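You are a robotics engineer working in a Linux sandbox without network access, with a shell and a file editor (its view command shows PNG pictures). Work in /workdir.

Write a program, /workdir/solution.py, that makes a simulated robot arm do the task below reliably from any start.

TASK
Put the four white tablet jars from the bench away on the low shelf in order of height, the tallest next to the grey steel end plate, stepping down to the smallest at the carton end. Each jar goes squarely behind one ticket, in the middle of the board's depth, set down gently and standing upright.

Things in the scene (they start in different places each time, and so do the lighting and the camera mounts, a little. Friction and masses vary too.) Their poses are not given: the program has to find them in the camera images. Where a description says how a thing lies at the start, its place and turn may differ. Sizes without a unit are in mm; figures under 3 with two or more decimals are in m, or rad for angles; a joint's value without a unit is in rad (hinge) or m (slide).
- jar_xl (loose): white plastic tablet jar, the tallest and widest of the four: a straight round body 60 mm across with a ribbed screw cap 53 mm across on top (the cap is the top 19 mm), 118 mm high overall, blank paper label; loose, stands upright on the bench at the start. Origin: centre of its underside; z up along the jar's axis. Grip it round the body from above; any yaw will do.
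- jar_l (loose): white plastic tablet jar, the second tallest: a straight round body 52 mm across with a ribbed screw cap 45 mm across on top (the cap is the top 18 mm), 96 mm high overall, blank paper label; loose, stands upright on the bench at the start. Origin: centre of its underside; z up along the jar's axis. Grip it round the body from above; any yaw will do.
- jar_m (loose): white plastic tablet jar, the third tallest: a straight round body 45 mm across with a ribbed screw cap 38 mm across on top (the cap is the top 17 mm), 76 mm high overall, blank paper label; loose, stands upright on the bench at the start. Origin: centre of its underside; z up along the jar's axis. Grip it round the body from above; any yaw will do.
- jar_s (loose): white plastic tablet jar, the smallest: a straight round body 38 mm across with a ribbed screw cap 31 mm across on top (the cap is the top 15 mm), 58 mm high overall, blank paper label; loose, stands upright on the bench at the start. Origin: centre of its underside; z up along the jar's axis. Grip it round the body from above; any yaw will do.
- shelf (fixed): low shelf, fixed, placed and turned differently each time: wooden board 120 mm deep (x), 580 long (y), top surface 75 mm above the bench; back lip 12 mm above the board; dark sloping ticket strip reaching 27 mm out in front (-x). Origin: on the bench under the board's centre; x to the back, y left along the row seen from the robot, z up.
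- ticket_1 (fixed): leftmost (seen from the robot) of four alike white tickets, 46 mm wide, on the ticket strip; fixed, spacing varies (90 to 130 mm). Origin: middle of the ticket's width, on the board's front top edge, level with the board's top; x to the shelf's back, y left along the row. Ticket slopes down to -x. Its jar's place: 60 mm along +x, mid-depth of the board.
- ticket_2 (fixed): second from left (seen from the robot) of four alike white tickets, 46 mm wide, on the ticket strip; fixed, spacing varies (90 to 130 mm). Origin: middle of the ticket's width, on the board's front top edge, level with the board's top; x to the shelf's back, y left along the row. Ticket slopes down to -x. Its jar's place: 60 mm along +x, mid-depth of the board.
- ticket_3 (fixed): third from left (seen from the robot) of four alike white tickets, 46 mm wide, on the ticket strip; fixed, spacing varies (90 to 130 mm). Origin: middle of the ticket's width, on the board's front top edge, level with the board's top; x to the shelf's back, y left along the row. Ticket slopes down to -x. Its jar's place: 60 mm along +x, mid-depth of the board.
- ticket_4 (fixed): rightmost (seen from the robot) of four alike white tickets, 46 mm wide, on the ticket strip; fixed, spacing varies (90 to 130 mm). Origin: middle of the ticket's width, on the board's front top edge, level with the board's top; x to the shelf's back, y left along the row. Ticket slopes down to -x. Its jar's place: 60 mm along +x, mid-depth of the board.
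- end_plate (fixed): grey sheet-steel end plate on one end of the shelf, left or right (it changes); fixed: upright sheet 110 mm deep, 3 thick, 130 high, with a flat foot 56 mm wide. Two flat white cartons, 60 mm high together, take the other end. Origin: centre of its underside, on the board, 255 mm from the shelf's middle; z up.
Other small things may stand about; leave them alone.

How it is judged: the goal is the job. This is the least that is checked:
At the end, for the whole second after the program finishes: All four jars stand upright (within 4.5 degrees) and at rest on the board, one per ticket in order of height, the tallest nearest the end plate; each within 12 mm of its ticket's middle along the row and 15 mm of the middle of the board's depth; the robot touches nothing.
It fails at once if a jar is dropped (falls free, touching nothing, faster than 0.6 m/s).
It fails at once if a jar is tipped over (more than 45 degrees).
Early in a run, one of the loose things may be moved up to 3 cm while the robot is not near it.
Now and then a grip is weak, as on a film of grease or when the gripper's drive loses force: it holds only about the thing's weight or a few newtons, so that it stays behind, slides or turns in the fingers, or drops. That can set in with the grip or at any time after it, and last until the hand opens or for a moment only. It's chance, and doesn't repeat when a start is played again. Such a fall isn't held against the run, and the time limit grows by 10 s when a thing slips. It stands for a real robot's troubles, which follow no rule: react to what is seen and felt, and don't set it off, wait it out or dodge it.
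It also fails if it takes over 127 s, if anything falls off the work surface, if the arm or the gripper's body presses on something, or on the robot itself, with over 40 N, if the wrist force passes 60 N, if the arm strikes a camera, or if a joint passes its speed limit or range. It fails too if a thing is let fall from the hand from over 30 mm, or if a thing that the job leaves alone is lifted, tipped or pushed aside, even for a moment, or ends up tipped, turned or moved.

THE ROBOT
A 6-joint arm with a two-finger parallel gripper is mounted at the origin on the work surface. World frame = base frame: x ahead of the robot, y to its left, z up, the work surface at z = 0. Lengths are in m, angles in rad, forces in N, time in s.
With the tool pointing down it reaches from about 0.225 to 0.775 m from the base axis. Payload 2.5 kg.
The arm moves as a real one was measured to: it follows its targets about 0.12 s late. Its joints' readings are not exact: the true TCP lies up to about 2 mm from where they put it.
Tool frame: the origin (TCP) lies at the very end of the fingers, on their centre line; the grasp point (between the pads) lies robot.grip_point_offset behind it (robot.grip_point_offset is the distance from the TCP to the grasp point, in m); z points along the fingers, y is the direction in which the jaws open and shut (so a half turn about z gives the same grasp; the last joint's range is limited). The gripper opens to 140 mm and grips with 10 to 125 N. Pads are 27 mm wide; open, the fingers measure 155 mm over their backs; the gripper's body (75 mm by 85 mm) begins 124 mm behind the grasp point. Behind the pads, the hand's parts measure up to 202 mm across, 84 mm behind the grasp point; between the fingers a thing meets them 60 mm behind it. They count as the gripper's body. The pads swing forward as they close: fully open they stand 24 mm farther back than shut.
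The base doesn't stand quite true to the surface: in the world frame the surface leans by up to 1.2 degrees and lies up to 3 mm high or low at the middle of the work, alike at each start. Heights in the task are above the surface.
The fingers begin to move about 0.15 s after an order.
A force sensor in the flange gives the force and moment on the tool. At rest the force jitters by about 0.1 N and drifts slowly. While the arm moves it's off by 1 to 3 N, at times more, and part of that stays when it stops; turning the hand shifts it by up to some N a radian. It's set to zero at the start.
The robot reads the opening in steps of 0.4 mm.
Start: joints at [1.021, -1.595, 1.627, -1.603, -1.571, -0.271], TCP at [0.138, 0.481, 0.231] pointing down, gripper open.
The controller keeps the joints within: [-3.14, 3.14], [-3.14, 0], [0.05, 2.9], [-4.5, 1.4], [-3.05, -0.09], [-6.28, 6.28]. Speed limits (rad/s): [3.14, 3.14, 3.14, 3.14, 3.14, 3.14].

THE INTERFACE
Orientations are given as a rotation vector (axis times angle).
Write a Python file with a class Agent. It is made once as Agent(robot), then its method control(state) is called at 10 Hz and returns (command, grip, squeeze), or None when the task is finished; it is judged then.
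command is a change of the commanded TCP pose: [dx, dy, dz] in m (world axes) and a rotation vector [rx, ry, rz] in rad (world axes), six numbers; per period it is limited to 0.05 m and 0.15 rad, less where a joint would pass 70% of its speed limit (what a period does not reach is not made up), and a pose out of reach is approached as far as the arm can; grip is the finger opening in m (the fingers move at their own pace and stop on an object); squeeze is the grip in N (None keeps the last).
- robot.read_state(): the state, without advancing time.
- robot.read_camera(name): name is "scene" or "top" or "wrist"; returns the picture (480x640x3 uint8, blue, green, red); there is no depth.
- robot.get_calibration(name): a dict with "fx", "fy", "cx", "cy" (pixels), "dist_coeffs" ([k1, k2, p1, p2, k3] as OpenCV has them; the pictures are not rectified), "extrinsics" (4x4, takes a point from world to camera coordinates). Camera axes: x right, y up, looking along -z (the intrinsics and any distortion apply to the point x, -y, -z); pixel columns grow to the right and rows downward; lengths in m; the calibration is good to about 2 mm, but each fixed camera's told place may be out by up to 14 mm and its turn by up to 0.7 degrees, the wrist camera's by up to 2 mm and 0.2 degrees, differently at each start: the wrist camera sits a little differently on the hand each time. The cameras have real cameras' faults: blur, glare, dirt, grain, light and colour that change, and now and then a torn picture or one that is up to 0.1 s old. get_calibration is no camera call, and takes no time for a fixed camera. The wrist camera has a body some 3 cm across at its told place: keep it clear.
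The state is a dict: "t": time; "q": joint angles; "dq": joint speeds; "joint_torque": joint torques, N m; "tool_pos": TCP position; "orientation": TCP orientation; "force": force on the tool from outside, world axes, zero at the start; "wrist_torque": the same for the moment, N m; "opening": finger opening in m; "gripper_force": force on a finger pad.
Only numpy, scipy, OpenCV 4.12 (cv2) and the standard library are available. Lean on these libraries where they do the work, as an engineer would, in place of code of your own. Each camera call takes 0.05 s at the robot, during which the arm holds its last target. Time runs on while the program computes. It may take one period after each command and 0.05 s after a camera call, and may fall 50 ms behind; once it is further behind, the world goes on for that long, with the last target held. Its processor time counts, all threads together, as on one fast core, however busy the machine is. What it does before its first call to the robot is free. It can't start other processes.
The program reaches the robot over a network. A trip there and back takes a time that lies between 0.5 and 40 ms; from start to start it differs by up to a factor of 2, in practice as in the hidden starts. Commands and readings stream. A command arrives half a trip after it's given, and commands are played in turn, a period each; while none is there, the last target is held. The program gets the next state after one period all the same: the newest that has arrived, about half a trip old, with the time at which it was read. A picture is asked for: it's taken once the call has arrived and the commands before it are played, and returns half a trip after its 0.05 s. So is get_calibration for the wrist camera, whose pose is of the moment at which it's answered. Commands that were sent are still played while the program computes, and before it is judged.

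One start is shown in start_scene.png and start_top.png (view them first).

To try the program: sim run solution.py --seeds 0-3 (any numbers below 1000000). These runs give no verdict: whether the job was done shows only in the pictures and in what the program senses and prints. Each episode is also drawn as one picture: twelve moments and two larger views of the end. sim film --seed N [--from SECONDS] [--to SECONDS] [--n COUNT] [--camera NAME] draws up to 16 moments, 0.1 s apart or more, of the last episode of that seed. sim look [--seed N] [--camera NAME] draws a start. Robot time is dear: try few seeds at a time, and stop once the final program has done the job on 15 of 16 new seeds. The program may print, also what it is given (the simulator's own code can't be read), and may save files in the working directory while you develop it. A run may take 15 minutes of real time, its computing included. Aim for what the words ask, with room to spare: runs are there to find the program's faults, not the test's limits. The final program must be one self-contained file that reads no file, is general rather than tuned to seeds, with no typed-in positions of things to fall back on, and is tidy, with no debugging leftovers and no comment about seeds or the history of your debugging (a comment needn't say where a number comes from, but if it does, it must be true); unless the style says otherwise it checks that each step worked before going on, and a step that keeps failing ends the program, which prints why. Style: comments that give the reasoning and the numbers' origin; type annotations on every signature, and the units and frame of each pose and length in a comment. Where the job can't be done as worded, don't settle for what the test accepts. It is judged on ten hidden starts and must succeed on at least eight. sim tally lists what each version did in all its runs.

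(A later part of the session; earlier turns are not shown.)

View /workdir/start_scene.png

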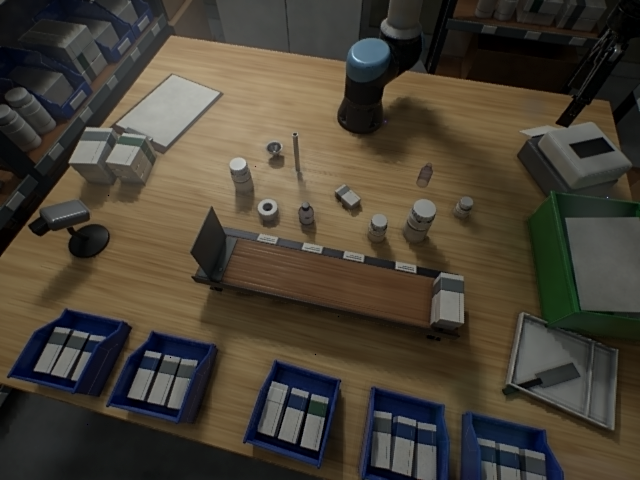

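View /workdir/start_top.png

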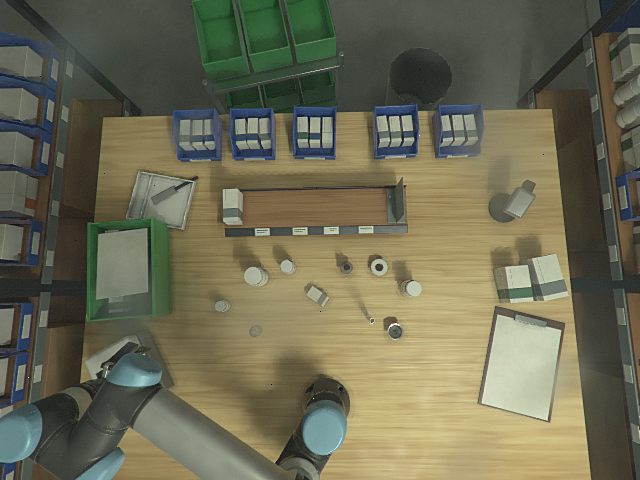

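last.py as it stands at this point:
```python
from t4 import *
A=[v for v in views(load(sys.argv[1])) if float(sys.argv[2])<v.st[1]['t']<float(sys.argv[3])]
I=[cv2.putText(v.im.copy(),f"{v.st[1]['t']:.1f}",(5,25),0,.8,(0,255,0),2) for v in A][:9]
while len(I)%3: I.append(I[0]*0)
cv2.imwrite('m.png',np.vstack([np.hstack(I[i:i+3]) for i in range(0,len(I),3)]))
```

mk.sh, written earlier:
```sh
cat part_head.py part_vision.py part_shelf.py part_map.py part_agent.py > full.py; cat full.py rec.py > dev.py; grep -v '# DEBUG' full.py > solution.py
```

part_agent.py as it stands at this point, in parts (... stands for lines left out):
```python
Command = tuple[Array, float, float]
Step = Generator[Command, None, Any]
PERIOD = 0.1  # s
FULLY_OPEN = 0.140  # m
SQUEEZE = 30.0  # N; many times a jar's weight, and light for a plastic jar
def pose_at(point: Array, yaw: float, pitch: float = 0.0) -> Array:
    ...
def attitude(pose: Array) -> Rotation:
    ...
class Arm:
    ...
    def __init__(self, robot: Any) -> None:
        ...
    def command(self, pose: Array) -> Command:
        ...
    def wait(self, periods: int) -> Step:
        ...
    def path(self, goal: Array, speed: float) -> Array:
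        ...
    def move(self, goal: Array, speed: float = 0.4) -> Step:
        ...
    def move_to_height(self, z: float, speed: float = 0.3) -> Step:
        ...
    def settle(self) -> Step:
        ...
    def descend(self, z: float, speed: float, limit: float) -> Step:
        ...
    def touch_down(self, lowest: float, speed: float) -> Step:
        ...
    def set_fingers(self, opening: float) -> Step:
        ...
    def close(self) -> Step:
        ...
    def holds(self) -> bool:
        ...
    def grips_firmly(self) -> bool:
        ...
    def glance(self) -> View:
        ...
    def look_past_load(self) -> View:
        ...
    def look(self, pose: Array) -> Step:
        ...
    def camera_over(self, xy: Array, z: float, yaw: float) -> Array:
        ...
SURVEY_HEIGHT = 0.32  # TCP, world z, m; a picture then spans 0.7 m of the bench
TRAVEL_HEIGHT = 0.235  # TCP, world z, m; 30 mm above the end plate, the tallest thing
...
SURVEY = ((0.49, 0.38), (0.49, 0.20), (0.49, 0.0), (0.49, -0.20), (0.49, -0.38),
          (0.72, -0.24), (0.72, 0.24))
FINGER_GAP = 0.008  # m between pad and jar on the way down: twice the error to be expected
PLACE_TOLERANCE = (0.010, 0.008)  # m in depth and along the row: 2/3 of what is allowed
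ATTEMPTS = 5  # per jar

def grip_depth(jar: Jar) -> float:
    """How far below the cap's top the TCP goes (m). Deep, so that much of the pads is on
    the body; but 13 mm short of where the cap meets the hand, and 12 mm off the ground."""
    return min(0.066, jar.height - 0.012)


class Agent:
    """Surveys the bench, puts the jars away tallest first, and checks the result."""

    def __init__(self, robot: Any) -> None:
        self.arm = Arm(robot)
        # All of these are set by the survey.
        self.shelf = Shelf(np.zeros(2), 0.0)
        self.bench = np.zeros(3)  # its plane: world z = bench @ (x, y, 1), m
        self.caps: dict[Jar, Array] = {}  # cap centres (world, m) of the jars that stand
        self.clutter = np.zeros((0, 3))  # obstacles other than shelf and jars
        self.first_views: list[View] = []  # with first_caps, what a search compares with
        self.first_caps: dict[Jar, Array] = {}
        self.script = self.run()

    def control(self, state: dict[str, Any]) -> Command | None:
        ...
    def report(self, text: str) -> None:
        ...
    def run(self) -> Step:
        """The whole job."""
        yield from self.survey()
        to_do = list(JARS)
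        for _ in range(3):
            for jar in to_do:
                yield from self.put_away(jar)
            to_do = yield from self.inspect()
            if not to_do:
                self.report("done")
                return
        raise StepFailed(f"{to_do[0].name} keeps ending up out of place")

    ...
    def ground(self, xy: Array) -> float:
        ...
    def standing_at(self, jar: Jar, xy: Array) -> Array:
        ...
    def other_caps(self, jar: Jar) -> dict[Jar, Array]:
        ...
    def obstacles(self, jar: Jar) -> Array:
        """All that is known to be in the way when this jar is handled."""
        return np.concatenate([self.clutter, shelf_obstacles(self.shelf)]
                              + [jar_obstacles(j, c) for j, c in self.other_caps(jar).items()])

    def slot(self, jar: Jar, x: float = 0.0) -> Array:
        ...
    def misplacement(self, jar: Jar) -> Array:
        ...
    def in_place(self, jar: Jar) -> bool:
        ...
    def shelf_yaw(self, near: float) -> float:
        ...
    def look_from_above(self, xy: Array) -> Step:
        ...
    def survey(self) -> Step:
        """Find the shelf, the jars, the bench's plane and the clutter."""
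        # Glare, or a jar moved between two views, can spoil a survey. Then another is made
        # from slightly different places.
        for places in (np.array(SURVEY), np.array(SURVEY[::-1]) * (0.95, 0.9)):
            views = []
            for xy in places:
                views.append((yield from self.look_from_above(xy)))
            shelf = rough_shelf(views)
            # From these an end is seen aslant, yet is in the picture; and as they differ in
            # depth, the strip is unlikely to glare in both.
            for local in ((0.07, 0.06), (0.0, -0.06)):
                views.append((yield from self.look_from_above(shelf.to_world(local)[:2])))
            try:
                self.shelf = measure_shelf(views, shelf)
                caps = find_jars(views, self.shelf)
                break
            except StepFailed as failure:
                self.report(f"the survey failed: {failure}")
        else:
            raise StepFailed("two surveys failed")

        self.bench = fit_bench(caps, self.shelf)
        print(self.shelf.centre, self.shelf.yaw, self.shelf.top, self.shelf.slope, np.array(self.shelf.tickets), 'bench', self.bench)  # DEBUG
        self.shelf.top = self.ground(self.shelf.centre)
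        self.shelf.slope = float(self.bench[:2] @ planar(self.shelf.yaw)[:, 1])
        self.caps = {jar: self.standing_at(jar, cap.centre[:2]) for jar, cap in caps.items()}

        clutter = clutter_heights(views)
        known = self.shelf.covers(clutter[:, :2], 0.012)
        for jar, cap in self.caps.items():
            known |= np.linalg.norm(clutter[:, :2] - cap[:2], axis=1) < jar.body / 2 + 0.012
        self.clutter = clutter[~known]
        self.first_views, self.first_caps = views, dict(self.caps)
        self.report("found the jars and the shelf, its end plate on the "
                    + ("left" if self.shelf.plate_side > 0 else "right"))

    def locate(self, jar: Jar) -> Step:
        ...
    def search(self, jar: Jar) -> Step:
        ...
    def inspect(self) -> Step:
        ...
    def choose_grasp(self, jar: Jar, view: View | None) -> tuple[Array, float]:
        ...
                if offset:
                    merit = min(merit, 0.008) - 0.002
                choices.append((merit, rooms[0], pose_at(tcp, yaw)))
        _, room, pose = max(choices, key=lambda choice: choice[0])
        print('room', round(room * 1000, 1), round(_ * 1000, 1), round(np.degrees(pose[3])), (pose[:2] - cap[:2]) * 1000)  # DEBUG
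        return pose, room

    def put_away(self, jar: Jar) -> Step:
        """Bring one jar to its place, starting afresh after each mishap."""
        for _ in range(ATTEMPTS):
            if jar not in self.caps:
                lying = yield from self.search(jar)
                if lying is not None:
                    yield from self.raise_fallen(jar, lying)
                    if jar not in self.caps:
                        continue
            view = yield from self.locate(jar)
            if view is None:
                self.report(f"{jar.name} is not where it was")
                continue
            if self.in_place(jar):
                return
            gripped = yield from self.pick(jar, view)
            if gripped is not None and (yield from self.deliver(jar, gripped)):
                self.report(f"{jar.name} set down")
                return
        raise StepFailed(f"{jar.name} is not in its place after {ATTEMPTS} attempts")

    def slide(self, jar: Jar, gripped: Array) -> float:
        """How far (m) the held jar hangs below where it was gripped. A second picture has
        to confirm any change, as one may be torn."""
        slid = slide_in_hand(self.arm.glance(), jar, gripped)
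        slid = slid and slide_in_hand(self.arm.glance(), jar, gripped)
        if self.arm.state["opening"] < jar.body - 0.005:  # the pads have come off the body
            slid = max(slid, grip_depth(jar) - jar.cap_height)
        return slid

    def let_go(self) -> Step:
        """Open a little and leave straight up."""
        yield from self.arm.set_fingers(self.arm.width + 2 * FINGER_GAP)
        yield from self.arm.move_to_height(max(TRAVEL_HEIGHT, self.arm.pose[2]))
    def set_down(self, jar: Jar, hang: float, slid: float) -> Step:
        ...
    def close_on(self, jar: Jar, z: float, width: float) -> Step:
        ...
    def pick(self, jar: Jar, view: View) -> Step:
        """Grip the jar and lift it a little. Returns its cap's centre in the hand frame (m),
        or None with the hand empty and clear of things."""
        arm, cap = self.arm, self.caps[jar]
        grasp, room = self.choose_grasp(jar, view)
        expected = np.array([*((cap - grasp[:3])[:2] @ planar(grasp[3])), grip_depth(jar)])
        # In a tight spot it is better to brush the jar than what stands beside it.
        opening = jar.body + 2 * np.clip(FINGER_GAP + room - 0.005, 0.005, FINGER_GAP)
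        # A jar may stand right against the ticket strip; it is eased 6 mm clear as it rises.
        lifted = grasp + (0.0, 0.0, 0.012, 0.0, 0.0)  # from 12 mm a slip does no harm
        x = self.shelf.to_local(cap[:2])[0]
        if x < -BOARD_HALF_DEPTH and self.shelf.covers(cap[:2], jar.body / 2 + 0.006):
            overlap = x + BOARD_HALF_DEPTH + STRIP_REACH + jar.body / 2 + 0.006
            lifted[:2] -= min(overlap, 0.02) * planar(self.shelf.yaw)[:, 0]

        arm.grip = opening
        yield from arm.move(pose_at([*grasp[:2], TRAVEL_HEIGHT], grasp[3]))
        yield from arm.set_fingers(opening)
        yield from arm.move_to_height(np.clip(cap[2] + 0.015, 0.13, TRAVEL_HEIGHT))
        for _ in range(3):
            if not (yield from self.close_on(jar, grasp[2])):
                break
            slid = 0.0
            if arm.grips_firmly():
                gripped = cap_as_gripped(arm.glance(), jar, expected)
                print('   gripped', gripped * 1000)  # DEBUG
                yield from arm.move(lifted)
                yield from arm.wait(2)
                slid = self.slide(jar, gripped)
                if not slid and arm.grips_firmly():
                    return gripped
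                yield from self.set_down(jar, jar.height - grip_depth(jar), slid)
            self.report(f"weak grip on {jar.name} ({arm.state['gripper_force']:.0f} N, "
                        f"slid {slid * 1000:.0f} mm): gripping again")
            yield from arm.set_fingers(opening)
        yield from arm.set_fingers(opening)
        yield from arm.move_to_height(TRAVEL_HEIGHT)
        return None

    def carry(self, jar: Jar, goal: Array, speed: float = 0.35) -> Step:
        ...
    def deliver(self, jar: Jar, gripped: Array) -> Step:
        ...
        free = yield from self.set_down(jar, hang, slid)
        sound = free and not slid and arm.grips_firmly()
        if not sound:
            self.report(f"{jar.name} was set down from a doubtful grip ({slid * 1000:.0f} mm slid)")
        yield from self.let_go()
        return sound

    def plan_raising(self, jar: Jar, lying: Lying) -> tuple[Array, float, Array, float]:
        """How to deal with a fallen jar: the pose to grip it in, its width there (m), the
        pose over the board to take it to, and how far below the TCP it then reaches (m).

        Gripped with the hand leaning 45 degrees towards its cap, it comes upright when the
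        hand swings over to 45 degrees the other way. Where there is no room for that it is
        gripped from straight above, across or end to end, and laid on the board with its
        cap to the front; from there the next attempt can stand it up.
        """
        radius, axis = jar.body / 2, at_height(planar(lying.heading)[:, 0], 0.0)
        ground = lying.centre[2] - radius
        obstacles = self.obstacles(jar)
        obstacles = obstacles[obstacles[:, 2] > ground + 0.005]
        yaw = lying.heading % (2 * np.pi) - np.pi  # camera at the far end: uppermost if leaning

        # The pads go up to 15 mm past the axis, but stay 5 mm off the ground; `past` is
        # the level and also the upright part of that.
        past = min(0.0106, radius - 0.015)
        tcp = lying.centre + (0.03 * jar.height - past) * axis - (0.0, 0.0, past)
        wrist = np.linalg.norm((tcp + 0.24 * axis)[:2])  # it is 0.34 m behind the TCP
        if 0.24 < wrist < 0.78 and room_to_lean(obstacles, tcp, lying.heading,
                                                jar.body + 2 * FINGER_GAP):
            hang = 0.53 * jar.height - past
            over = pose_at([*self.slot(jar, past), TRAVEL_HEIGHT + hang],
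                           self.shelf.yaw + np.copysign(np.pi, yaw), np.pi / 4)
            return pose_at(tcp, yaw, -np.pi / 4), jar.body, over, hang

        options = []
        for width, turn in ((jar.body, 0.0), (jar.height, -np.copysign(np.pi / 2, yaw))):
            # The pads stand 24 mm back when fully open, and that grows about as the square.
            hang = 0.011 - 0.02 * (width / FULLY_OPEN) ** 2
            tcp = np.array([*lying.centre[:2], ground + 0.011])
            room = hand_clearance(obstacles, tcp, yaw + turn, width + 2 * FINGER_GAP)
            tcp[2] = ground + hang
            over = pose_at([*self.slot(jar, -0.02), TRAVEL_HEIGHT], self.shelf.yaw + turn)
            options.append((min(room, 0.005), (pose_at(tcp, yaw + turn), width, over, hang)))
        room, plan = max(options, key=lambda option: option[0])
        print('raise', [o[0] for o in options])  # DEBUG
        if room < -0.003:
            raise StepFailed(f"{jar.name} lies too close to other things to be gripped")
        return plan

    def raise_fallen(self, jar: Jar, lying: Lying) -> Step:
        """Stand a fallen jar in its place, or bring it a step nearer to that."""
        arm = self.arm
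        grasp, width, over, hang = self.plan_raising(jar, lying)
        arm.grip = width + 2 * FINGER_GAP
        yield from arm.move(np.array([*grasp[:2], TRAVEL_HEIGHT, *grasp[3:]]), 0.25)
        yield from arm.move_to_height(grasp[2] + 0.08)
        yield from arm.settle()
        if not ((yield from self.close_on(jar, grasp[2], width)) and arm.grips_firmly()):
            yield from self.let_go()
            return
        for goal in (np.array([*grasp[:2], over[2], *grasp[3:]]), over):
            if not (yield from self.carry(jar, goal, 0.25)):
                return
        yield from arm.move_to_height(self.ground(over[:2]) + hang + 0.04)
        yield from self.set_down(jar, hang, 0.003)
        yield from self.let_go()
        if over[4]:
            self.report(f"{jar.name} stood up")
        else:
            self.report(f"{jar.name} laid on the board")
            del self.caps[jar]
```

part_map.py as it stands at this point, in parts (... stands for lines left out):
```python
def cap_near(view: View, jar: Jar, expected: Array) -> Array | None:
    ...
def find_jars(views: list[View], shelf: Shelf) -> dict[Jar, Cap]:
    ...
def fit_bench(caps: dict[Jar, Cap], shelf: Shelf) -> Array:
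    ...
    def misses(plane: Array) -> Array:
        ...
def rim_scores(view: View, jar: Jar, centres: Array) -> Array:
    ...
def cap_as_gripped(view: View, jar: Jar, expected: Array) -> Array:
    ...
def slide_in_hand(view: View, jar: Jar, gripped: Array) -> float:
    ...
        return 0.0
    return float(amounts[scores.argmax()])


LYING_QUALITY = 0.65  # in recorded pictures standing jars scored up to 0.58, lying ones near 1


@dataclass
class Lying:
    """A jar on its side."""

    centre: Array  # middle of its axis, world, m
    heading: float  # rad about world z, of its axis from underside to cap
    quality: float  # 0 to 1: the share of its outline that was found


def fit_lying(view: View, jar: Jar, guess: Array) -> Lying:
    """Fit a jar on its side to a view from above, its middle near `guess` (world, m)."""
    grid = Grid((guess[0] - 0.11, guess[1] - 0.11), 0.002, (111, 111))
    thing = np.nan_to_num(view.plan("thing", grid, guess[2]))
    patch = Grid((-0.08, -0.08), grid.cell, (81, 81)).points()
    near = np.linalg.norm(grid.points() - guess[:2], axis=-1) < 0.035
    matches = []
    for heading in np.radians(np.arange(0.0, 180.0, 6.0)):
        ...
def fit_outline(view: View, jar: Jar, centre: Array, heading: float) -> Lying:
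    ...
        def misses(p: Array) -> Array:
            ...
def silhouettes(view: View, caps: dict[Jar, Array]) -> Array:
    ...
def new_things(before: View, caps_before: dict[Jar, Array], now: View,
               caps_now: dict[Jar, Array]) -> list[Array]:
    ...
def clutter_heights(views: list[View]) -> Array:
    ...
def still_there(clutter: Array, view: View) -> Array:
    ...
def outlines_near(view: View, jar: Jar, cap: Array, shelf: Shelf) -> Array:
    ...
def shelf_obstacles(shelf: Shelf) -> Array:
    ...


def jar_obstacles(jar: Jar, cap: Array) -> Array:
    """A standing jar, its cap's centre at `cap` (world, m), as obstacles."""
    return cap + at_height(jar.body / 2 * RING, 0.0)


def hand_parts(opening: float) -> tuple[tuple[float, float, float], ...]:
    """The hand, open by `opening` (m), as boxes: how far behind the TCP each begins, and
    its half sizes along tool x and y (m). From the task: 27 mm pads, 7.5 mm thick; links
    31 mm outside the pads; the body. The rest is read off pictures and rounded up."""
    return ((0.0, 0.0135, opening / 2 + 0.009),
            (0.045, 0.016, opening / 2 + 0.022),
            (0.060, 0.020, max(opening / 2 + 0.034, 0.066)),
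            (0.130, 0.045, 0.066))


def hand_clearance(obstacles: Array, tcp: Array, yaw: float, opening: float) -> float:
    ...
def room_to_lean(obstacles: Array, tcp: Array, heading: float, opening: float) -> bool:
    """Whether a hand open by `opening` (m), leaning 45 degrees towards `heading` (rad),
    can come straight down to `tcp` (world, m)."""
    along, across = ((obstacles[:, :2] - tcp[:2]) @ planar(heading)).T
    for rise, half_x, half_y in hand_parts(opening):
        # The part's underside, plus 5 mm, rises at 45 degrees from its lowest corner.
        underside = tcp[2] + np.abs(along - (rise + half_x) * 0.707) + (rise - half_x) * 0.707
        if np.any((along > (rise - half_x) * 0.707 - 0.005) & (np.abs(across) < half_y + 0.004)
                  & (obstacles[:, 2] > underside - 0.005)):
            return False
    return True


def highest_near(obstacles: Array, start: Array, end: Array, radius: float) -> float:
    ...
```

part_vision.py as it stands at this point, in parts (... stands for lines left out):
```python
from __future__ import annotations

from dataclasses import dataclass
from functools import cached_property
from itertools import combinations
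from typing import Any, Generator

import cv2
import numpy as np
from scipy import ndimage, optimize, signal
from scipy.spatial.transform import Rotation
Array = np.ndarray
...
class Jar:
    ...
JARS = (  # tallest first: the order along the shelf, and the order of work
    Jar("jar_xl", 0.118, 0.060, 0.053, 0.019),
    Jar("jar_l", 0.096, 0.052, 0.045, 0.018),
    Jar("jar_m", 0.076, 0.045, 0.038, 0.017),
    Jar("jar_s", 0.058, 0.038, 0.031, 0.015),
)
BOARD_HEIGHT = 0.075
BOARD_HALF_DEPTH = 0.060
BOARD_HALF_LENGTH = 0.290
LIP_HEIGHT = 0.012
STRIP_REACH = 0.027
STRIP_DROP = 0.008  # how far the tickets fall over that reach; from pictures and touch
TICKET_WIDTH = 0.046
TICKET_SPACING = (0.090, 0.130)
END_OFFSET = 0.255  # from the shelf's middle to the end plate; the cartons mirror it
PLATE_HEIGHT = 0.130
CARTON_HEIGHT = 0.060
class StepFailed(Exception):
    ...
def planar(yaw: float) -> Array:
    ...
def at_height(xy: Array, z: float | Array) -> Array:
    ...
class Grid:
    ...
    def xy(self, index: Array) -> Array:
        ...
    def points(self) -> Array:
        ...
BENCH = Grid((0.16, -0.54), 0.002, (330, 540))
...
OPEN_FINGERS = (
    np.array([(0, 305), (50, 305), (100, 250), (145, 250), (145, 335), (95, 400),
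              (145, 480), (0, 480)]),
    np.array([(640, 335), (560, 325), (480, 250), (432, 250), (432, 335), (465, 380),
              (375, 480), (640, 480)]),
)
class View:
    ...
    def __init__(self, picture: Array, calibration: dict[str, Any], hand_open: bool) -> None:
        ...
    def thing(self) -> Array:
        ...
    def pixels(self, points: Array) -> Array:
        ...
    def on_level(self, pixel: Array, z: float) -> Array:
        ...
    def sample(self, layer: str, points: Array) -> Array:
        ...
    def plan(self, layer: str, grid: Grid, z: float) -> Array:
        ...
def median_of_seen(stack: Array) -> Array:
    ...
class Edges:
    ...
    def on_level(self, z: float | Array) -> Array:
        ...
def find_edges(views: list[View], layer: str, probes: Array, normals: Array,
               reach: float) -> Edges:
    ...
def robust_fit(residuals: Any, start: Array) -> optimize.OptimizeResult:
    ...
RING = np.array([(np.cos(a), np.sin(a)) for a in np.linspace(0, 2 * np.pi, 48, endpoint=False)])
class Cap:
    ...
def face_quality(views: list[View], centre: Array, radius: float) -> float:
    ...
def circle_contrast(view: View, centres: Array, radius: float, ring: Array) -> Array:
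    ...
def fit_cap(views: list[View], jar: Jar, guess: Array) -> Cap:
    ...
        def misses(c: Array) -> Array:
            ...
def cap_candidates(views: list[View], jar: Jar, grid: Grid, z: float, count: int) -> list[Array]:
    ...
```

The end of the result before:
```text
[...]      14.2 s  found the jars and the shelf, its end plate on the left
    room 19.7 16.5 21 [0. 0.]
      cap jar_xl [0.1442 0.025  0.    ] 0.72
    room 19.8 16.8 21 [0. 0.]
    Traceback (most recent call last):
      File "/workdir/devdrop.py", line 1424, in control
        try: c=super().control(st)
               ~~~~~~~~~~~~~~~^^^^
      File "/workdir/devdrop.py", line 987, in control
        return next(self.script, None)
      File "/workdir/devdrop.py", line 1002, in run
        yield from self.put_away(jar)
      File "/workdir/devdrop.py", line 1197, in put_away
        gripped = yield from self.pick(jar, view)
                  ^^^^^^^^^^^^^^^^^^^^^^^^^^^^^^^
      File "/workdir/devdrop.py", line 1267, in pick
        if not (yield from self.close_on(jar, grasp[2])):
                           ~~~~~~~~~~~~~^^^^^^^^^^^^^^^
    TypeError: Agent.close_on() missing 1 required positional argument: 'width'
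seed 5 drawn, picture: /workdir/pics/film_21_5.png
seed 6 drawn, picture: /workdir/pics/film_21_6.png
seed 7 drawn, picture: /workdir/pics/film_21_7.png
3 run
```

```bash
cd /workdir; sed -i 's/self.close_on(jar, grasp\[2\])):/self.close_on(jar, grasp[2], jar.body)):/' part_agent.py; sh mk.sh; wc -l part_*.py; grep -n '^def \|^class \|^    def ' full.py | awk -F'[ (:]+' '{print $3}' | sort | uniq -d; cat dev.py drop.py > devdrop.py;  sim run devdrop.py --seeds 5-7 | grep -v 'in hand\|^    jar_\|^    end\|torn'
```

```text
  621 part_agent.py
    0 part_head.py
  275 part_map.py
  192 part_shelf.py
  319 part_vision.py
 1407 total
__init__
on_level
seed 5: ran (55.49 s, 0.72 s of it while the program computed)
  peaks (forces smoothed over 0.04 s; joint_speed as a share of its limit): {'wrist_N': 5.51, 'joint_speed': 0.59}
  printed:
    key 43994
    [0.6029 0.004 ] -0.03801166881424421 0.07547920353493999 0.0026173865014173427 [ 0.1618  0.045  -0.0617 -0.159 ] bench [ 0.0033  0.0068 -0.0023]
     13.8 s  found the jars and the shelf, its end plate on the left
    room 19.7 16.5 10 [0. 0.]
      cap jar_xl [0.0579 0.5156 0.    ] 0.7
    room 54.6 16.6 10 [0. 0.]
       gripped [-1.5  0.  66. ]
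    carry 0.145
    shifts [-0.6667]
    touch True True -1.4
     27.8 s  jar_xl set down
    room 19.1 15.5 16 [0. 0.]
      cap jar_l [0.0776 0.2881 0.    ] 0.74
    room 19.0 16.7 16 [0. 0.]
       gripped [-1.5  0.  66. ]
    carry 0.145
    shifts [-0.6]
    touch True True -0.8
     41.1 s  jar_l set down
    room 10.3 6.0 22 [5.5701 2.2304]
      cap jar_m [0.0046 0.8509 0.    ] 0.7
    room 22.1 16.8 28 [0. 0.]
       gripped [-1.5  0.  64. ]
    carry 0.145
     49.5 s  jar_m slipped out of the fingers
    new thing [ 0.4838 -0.1506]
      cap jar_m [  4.1594 -18.4875   0.    ] 0.47
    lying [Lying(centre=array([ 0.4843, -0.1507,  0.0208]), heading=np.float64(1.6574849471056146), quality=np.float64(0.7222222222222222)), Lying(centre=array([ 0.4846, -0.1512,  0.0208]), heading=np.float64(-1.4043358306304565), quality=np.float64(1.0))]
     53.9 s  jar_m found lying
    raise [-0.01969015928810905, -0.008705351764201306]
     53.9 s  giving up: jar_m lies too close to other things to be gripped
seed 6: ran (90.72 s, 0.82 s of it while the program computed)
  peaks (forces smoothed over 0.04 s; joint_speed as a share of its limit): {'wrist_N': 8.49, 'joint_speed': 0.56}
  printed:
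    key 298625
    [ 0.6447 -0.088 ] -0.0175027399416963 0.07716042537423957 0.002881046349473875 [ 0.173   0.0635 -0.0434 -0.1539] bench [0.0022 0.0096 0.0008]
     14.6 s  found the jars and the shelf, its end plate on the left
    room 26.9 16.4 5 [0. 0.]
      cap jar_xl [-0.3695  0.4267  0.    ] 0.69
    room 27.1 16.5 5 [0. 0.]
       gripped [-0.5  0.  66. ]
    carry 0.123
    shifts [-2.5333]
    touch True True -2.0
     27.8 s  jar_xl set down
    room 21.5 15.7 23 [0. 0.]
      cap jar_l [ 0.1568 -0.5862  0.    ] 0.7
    room 21.4 16.8 23 [0. 0.]
       gripped [ 0.  0. 66.]
    carry 0.107
     35.9 s  jar_l slipped out of the fingers
    new thing [ 0.4509 -0.095 ]
      cap jar_l [15.2315 20.3226  0.    ] 0.36
    lying [Lying(centre=array([ 0.4532, -0.0928,  0.0269]), heading=np.float64(0.9645835620851015), quality=np.float64(0.6944444444444444)), Lying(centre=array([ 0.4523, -0.0929,  0.0269]), heading=np.float64(-2.22958636978261), quality=np.float64(0.9722222222222222))]
     40.4 s  jar_l found lying
    touch True True -1.4
     54.6 s  jar_l stood up
    room 57.4 16.4 89 [0. 0.]
      cap jar_l [-9.7561 -1.5689  0.    ] 0.7
    room 13.6 10.4 -13 [0. 0.]
      cap jar_m [0.817  2.2809 0.    ] 0.64
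    room inf 16.6 -91 [0. 0.]
       gripped [ 0.5  0.  64. ]
    carry 0.157
    shifts [1.6]
    touch True True 0.1
     74.0 s  jar_m set down
    room inf 18.0 -91 [0. 0.]
      cap jar_s [2.6748 1.7819 0.    ] 0.64
    room inf 18.0 -91 [0. 0.]
       gripped [ 0.5 -1.  46. ]
    carry 0.105
    shifts [1.8667]
    touch True True -0.6
     85.2 s  jar_s set down
      cap jar_m [-1.417  1.524  0.   ] 0.7
     87.5 s  jar_m stands +1.5 mm along the row and -1.4 mm in depth from its place
      cap jar_s [-0.4893  1.2551  0.    ] 0.68
     87.5 s  jar_s stands +1.2 mm along the row and -0.5 mm in depth from its place
      cap jar_xl [-1.8189 -0.4029  0.    ] 0.74
     89.0 s  jar_xl stands -0.4 mm along the row and -1.8 mm in depth from its place
      cap jar_l [-0.2374  0.861   0.    ] 0.68
     89.0 s  jar_l stands +0.9 mm along the row and -0.3 mm in depth from its place
     89.0 s  done
seed 7: ran (29.62 s, 0.78 s of it while the program computed)
  peaks (forces smoothed over 0.04 s; joint_speed as a share of its limit): {'wrist_N': 4.1, 'joint_speed': 0.34}
  printed:
    key 100900
    [ 0.6535 -0.0441] -0.04900860492380766 0.07710302849215324 0.005705837028681984 [ 0.1745  0.0627 -0.058  -0.1638] bench [ 0.0045  0.0062 -0.0011]
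     14.3 s  found the jars and the shelf, its end plate on the left
    room 19.7 16.5 21 [0. 0.]
      cap jar_xl [0.0944 0.0062 0.    ] 0.72
    room 19.7 16.8 21 [0. 0.]
       gripped [-2.5  1.  66. ]
    carry 0.145
     23.7 s  jar_xl slipped out of the fingers
    new thing [0.512  0.1536]
      cap jar_xl [-13.7461 -29.1434   0.    ] 0.4
    lying [Lying(centre=array([0.5055, 0.1475, 0.0321]), heading=np.float64(1.2315023557433644), quality=np.float64(0.9722222222222222)), Lying(centre=array([0.5055, 0.1467, 0.0321]), heading=np.float64(-1.8550293196122891), quality=np.float64(0.7222222222222222))]
     28.0 s  jar_xl found lying
    raise [-0.004414403382814999, -0.019168798562100513]
     28.0 s  giving up: jar_xl lies too close to other things to be gripped
seed 5 drawn, picture: /workdir/pics/film_24_5.png
seed 6 drawn, picture: /workdir/pics/film_24_6.png
seed 7 drawn, picture: /workdir/pics/film_24_7.png
3 run
```

```bash
cd /workdir; python3 last.py 100900 24 60; sim film --seed 6 --from 39 --to 55 --n 12
```

View /workdir/m.png

```text
picture: /workdir/pics/part_1_6.png
```

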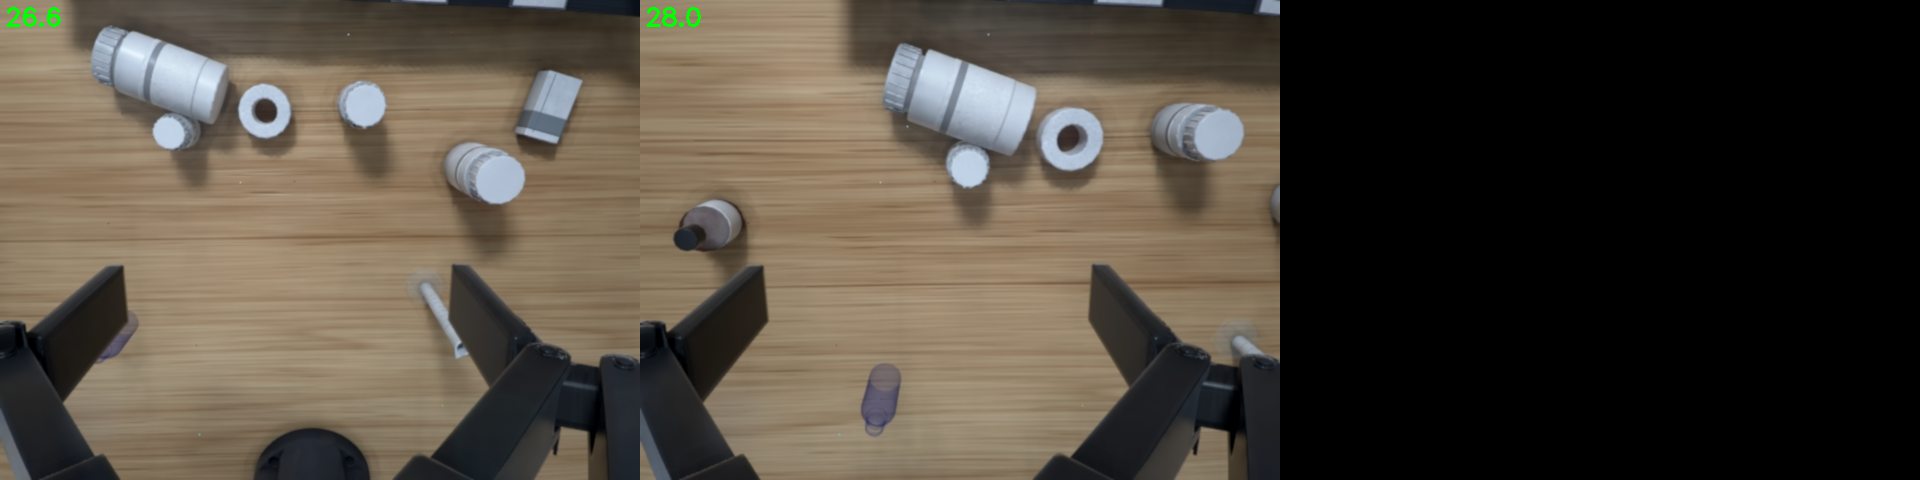

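```bash
cd /workdir; python3 - <<'E'
s=open('part_agent.py').read()
a=s.index("    def plan_raising("); b=s.index("    def raise_fallen(")
s=s[:a]+'''    def plan_swing(self, jar: Jar, lying: Lying) -> Raising | None:
        """Plan to stand a fallen jar in its place, if there is room: gripped with the hand
        leaning 45 degrees towards its cap, it comes upright as the hand swings over to 45
        degrees the other way."""
        axis, obstacles = at_height(planar(lying.heading)[:, 0], 0.0), self.obstacles(jar)
        yaw = lying.heading % (2 * np.pi) - np.pi  # the camera on the hand's upper side
        # The pads go up to 15 mm past the axis, but stay 5 mm off the ground; `past` is
        # the level and also the upright part of that.
        past = min(0.0106, jar.body / 2 - 0.015)
        for along in jar.height * np.array([0.03, 0.12, 0.2]):  # from the middle, still on the body
            tcp = lying.centre + (along - past) * axis - (0.0, 0.0, past)
            wrist = np.linalg.norm((tcp + 0.24 * axis)[:2])  # it is 0.34 m behind the TCP
            if 0.24 < wrist < 0.78 and room_to_lean(obstacles, tcp, lying.heading,
                                                    jar.body + 2 * FINGER_GAP):
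                hang = jar.height / 2 + along - past
                over = pose_at([*self.slot(jar, past), TRAVEL_HEIGHT + hang],
                               self.shelf.yaw + np.copysign(np.pi, yaw), np.pi / 4)
                return Raising(pose_at(tcp, yaw, -np.pi / 4), jar.body, over, hang)
        return None

    def plan_relay(self, jar: Jar, lying: Lying) -> Raising | None:
        """Plan to grip a fallen jar from straight above, across or end to end, and to lay it
        on the board with its cap to the front, where there is room to swing it up."""
        ground, obstacles = lying.centre[2] - jar.body / 2, self.obstacles(jar)
        obstacles = obstacles[np.linalg.norm(obstacles[:, :2] - lying.centre[:2], axis=1) < 0.15]
        yaw = lying.heading % (2 * np.pi) - np.pi
        # Width (m), the hand's turn (rad), and its place along and across the jar (m).
        grips = [(jar.body, 0.0, (share * jar.height, 0.0)) for share in (0, -0.1, 0.1, -0.2, 0.2)]
        grips += [(jar.height, -np.copysign(np.pi / 2, yaw), (0.0, y)) for y in (0, -0.007, 0.007)]
        best_merit, best = -0.004, None  # up to 4 mm of the fingers' gap may be given up
        # A hand slightly askew turns the jar into line as it closes.
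        for (width, turn, offset), skew in product(grips, (0.0, -0.14, 0.14)):
            xy = lying.centre[:2] + planar(lying.heading) @ offset
            tips = jar.body / 2 - 0.009  # m above the ground: well below the jar's axis
            room = hand_clearance(obstacles, np.array([*xy, ground + tips]), yaw + turn + skew,
                                  width + 2 * FINGER_GAP)
            merit = min(room, 0.006) - 0.01 * abs(skew) - 0.05 * np.linalg.norm(offset)
            if merit > best_merit:
                # The pads stand 24 mm back when fully open, growing about as the square.
                hang = tips - 0.02 * (width / FULLY_OPEN) ** 2
                over = pose_at([*self.slot(jar, -0.02 - offset[0]), TRAVEL_HEIGHT],
                               self.shelf.yaw + turn)
                grasp = pose_at([*xy, ground + hang], yaw + turn + skew)
                best_merit, best = merit, Raising(grasp, width, over, hang)
        print('relay', best_merit, best)  # DEBUG
        return best

'''+s[b:]
s=s[:s.index("    def raise_fallen(")]+'''    def raise_fallen(self, jar: Jar, plan: Raising) -> Step:
        """Carry out a plan for a fallen jar; the hand ends empty however it goes."""
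        arm, grasp = self.arm, plan.grasp
        arm.grip = plan.width + 2 * FINGER_GAP
        yield from arm.move(np.array([*grasp[:2], TRAVEL_HEIGHT, *grasp[3:]]), 0.25)
        yield from arm.move_to_height(grasp[2] + 0.08)
        yield from arm.settle()
        if not ((yield from self.close_on(jar, grasp[2], plan.width)) and arm.grips_firmly()):
            yield from self.let_go()
            return
        for goal in (np.array([*grasp[:2], plan.over[2], *grasp[3:]]), plan.over):
            if not (yield from self.carry(jar, goal, 0.25)):
                return
        yield from arm.move_to_height(self.ground(plan.over[:2]) + plan.hang + 0.04)
        yield from self.set_down(jar, plan.hang, 0.003)
        yield from self.let_go()
        if plan.over[4]:
            self.report(f"{jar.name} stood up")
            self.caps[jar] = self.standing_at(jar, self.slot(jar))
        else:
            self.report(f"{jar.name} laid on the board")
            del self.caps[jar]
'''
s=s.replace('''class Agent:''','''@dataclass
class Raising:
    """A plan for moving a fallen jar."""

    grasp: Array  # the pose to grip it in
    width: float  # m, between the pads
    over: Array  # the pose above the board to take it to
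    hang: float  # m by which it then reaches below the TCP


class Agent:''')
a=s.index("    def put_away("); b=s.index("    def slide(")
s=s[:a]+'''    def put_away(self, jar: Jar) -> Step:
        """Bring one jar to its place, starting afresh after each mishap. Returns False if
        it has fallen where the hand can't get at it."""
        for _ in range(ATTEMPTS):
            if jar not in self.caps:
                self.fallen.pop(jar, None)
                lying = yield from self.search(jar)
                if lying is not None:
                    plan = self.plan_swing(jar, lying) or self.plan_relay(jar, lying)
                    if plan is None:
                        self.report(f"{jar.name} lies too close to other things to be gripped")
                        self.fallen[jar] = lying
                        return False
                    yield from self.raise_fallen(jar, plan)
                    if jar not in self.caps:
                        continue
            view = yield from self.locate(jar)
            if view is None:
                self.report(f"{jar.name} is not where it was")
                continue
            if self.in_place(jar):
                return True
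            gripped = yield from self.pick(jar, view)
            if gripped is not None and (yield from self.deliver(jar, gripped)):
                self.report(f"{jar.name} set down")
                return True
        raise StepFailed(f"{jar.name} is not in its place after {ATTEMPTS} attempts")

'''+s[b:]
s=s.replace('''            for jar in to_do:
                yield from self.put_away(jar)
''','''            blocked = []
            for jar in to_do:
                if not (yield from self.put_away(jar)):
                    blocked.append(jar)
            for jar in blocked:  # with the others gone, there may be room
                if not (yield from self.put_away(jar)):
                    raise StepFailed(f"there is no room for the hand at {jar.name}")
''')
s=s.replace('''        self.first_views: list''','''        self.fallen: dict[Jar, Lying] = {}  # jars left lying for later
        self.first_views: list''').replace("        # All of these are set by the survey.\n","        # What is known of the scene; the survey fills it in.\n")
s=s.replace('''                              + [jar_obstacles(j, c) for j, c in self.other_caps(jar).items()])''','''                              + [jar_obstacles(j, c) for j, c in self.other_caps(jar).items()]
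                              + [lying_obstacles(j, lying) for j, lying in self.fallen.items()])''')
s=s.replace('''        self.first_views, self.first_caps = views, dict(self.caps)
''','''        self.first_views, self.first_caps = views, dict(self.caps)
''')
open('part_agent.py','w').write(s)
s=open('part_map.py').read()
s=s.replace('''def hand_parts(''','''def lying_obstacles(jar: Jar, lying: Lying) -> Array:
    """A jar on its side as obstacles."""
    local = np.mgrid[-0.5:0.5:21j, -0.5:0.5:11j].reshape(2, -1).T * (jar.height, jar.body)
    return lying.centre + at_height(local @ planar(lying.heading).T, jar.body / 2)


def hand_parts(''')
s=s.replace('''        if np.any((along > (rise''','''        if np.any((along > (rise''')
s=s.replace("(obstacles[:, 2] > underside - 0.005)","(obstacles[:, 2] > underside - 0.003)").replace("The part's underside, plus 5 mm, rises at 45 degrees from its lowest corner.","The part's underside rises at 45 degrees either way from its lowest corner.")
open('part_map.py','w').write(s)
s=open('part_vision.py').read()
s=s.replace("import combinations","import combinations, product"); open('part_vision.py','w').write(s)
E
sh mk.sh; cat dev.py drop.py > devdrop.py;  sim run devdrop.py --seeds 5,7,8 | grep -v 'in hand\|^    jar_\|^    end\|torn\|room [0-9i]\|gripped \[\|shifts\|carry'
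```

View /workdir/pics/part_1_6.png

```text
seed 5: ran (50.1 s, 0.9 s of it while the program computed)
  peaks (forces smoothed over 0.04 s; joint_speed as a share of its limit): {'wrist_N': 43.71, 'joint_speed': 0.5}
  printed:
    key 43994
    [0.6028 0.004 ] -0.03797579954475593 0.07529891329201568 0.0019942027688633246 [ 0.1619  0.0449 -0.0618 -0.159 ] bench [ 0.0028  0.0067 -0.0021]
     13.7 s  found the jars and the shelf, its end plate on the left
      cap jar_xl [0.0391 0.5216 0.    ] 0.7
    touch True True -1.3
     27.9 s  jar_xl set down
      cap jar_l [0.0663 0.2881 0.    ] 0.74
    touch True True -0.6
     41.3 s  jar_l set down
      cap jar_m [0.0583 0.7727 0.    ] 0.7
     48.8 s  giving up: the arm stays 3 mm short of [0.369 0.254 0.018 0.486 0.   ]
seed 7: ran (77.76 s, 1.03 s of it while the program computed)
  peaks (forces smoothed over 0.04 s; joint_speed as a share of its limit): {'wrist_N': 9.1, 'joint_speed': 0.58}
  printed:
    key 100900
    [ 0.6536 -0.0441] -0.04890101310387051 0.07721340306843191 0.006296917977782588 [ 0.1744  0.0626 -0.058  -0.1639] bench [ 0.0051  0.0058 -0.0015]
     14.2 s  found the jars and the shelf, its end plate on the left
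      cap jar_xl [ 0.2285 -0.0358  0.    ] 0.72
     23.8 s  jar_xl slipped out of the fingers
    new thing [0.5117 0.1568]
      cap jar_xl [-12.425  -30.9241   0.    ] 0.37
    lying [Lying(centre=array([0.505 , 0.1495, 0.032 ]), heading=np.float64(1.2363422834608344), quality=np.float64(0.9722222222222222)), Lying(centre=array([0.505 , 0.1486, 0.032 ]), heading=np.float64(-1.849743873224127), quality=np.float64(0.6666666666666666))]
     28.1 s  jar_xl found lying
    relay 0.005185692229963755 Raising(grasp=array([ 0.5088,  0.1606,  0.0194, -1.9053,  0.    ]), width=0.06, over=array([ 0.6303,  0.1316,  0.235 , -0.0489,  0.    ]), hang=0.017326530612244897)
    touch True True -0.6
     41.5 s  jar_xl laid on the board
    new thing [0.6606 0.1304]
      cap jar_xl [10.3566  4.6239  0.    ] 0.3
    lying [Lying(centre=array([0.6429, 0.1332, 0.1077]), heading=np.float64(3.118063330956469), quality=np.float64(0.7777777777777778)), Lying(centre=array([0.6436, 0.1324, 0.1077]), heading=np.float64(-0.07322350643900674), quality=np.float64(0.5277777777777778))]
     43.9 s  jar_xl found lying
    relay 0.006 Raising(grasp=array([0.6429, 0.1332, 0.0844, 1.5473, 0.    ]), width=0.118, over=array([0.6421, 0.131 , 0.235 , 1.5219, 0.    ]), hang=0.006791836734693878)
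    touch True True 0.5
     54.1 s  jar_xl laid on the board
    new thing [0.6593 0.1279]
      cap jar_xl [9.1067 3.3374 0.    ] 0.28
    lying [Lying(centre=array([0.6406, 0.1309, 0.1076]), heading=np.float64(3.09326480038594), quality=np.float64(0.8333333333333334)), Lying(centre=array([0.6414, 0.1302, 0.1076]), heading=np.float64(-0.09349512043651612), quality=np.float64(0.5833333333333334))]
     57.6 s  jar_xl found lying
    relay 0.006 Raising(grasp=array([0.6406, 0.1309, 0.0844, 1.5225, 0.    ]), width=0.118, over=array([0.6421, 0.131 , 0.235 , 1.5219, 0.    ]), hang=0.006791836734693878)
    touch True True 0.5
     67.8 s  jar_xl laid on the board
    new thing [0.6593 0.1279]
      cap jar_xl [9.1185 3.1119 0.    ] 0.27
    lying [Lying(centre=array([0.6407, 0.1309, 0.1076]), heading=np.float64(3.097950560873635), quality=np.float64(0.8055555555555556)), Lying(centre=array([0.6413, 0.13  , 0.1076]), heading=np.float64(-0.08887020233730446), quality=np.float64(0.5833333333333334))]
     71.4 s  jar_xl found lying
     75.6 s  jar_xl slipped out of the fingers
     76.4 s  giving up: jar_xl is not in its place after 5 attempts
seed 8: ran (102.03 s, 1.07 s of it while the program computed)
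  peaks (forces smoothed over 0.04 s; joint_speed as a share of its limit): {'wrist_N': 7.14, 'joint_speed': 0.43}
  printed:
    key 411829
    [ 0.5649 -0.0439] 0.06280262964851091 0.07761157800021125 0.007155873207549655 [-0.1581 -0.0588  0.0485  0.1643] bench [ 0.0064  0.0089 -0.0021]
     14.2 s  found the jars and the shelf, its end plate on the right
      cap jar_xl [-0.3839  0.1005  0.    ] 0.64
    touch True True -1.5
     27.3 s  jar_xl set down
      cap jar_l [ 0.308  -0.9972  0.    ] 0.7
     35.0 s  jar_l slipped out of the fingers
    new thing [ 0.3595 -0.1047]
      cap jar_l [28.376   0.2387  0.    ] 0.38
    lying [Lying(centre=array([ 0.3653, -0.1028,  0.0253]), heading=np.float64(3.079171886035497), quality=np.float64(1.0)), Lying(centre=array([ 0.3658, -0.1028,  0.0253]), heading=np.float64(-0.12870290002652124), quality=np.float64(0.75))]
     39.8 s  jar_l found lying
    relay 0.006 Raising(grasp=array([ 0.3653, -0.1028,  0.0135, -0.0624,  0.    ]), width=0.052, over=array([ 0.5487, -0.1038,  0.235 ,  0.0628,  0.    ]), hang=0.014240816326530615)
    touch True True -1.4
     50.5 s  jar_l laid on the board
    new thing [ 0.5585 -0.103 ]
      cap jar_l [13.2763  1.4153  0.    ] 0.4
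    lying [Lying(centre=array([ 0.5481, -0.1025,  0.1016]), heading=np.float64(0.06702674008063718), quality=np.float64(0.5277777777777778)), Lying(centre=array([ 0.5481, -0.1025,  0.1016]), heading=np.float64(-3.091825883830181), quality=np.float64(0.6944444444444444))]
     52.5 s  jar_l found lying
    touch True True 1.1
     66.1 s  jar_l stood up
      cap jar_l [-0.6951 -3.4141  0.    ] 0.74
      cap jar_m [-0.4613 -0.8349  0.    ] 0.66
    touch True True -3.2
     82.1 s  jar_m set down
      cap jar_s [0.8196 0.7347 0.    ] 0.68
    room -2.6 6.1 4 [0. 0.]
    touch True True -0.7
     96.5 s  jar_s set down
      cap jar_m [-1.0803  3.8812  0.    ] 0.73
     98.9 s  jar_m stands +3.9 mm along the row and -0.8 mm in depth from its place
      cap jar_s [-1.6055 -0.1812  0.    ] 0.75
     98.9 s  jar_s stands -0.1 mm along the row and -1.6 mm in depth from its place
      cap jar_xl [-1.2414 -0.8076  0.    ] 0.71
    100.4 s  jar_xl stands -0.7 mm along the row and -1.3 mm in depth from its place
      cap jar_l [-0.5984  0.77    0.    ] 0.74
    100.4 s  jar_l stands +0.8 mm along the row and -0.5 mm in depth from its place
    100.4 s  done
seed 5 drawn, picture: /workdir/pics/film_27_5.png
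seed 7 drawn, picture: /workdir/pics/film_27_7.png
seed 8 drawn, picture: /workdir/pics/film_27_8.png
3 run
```

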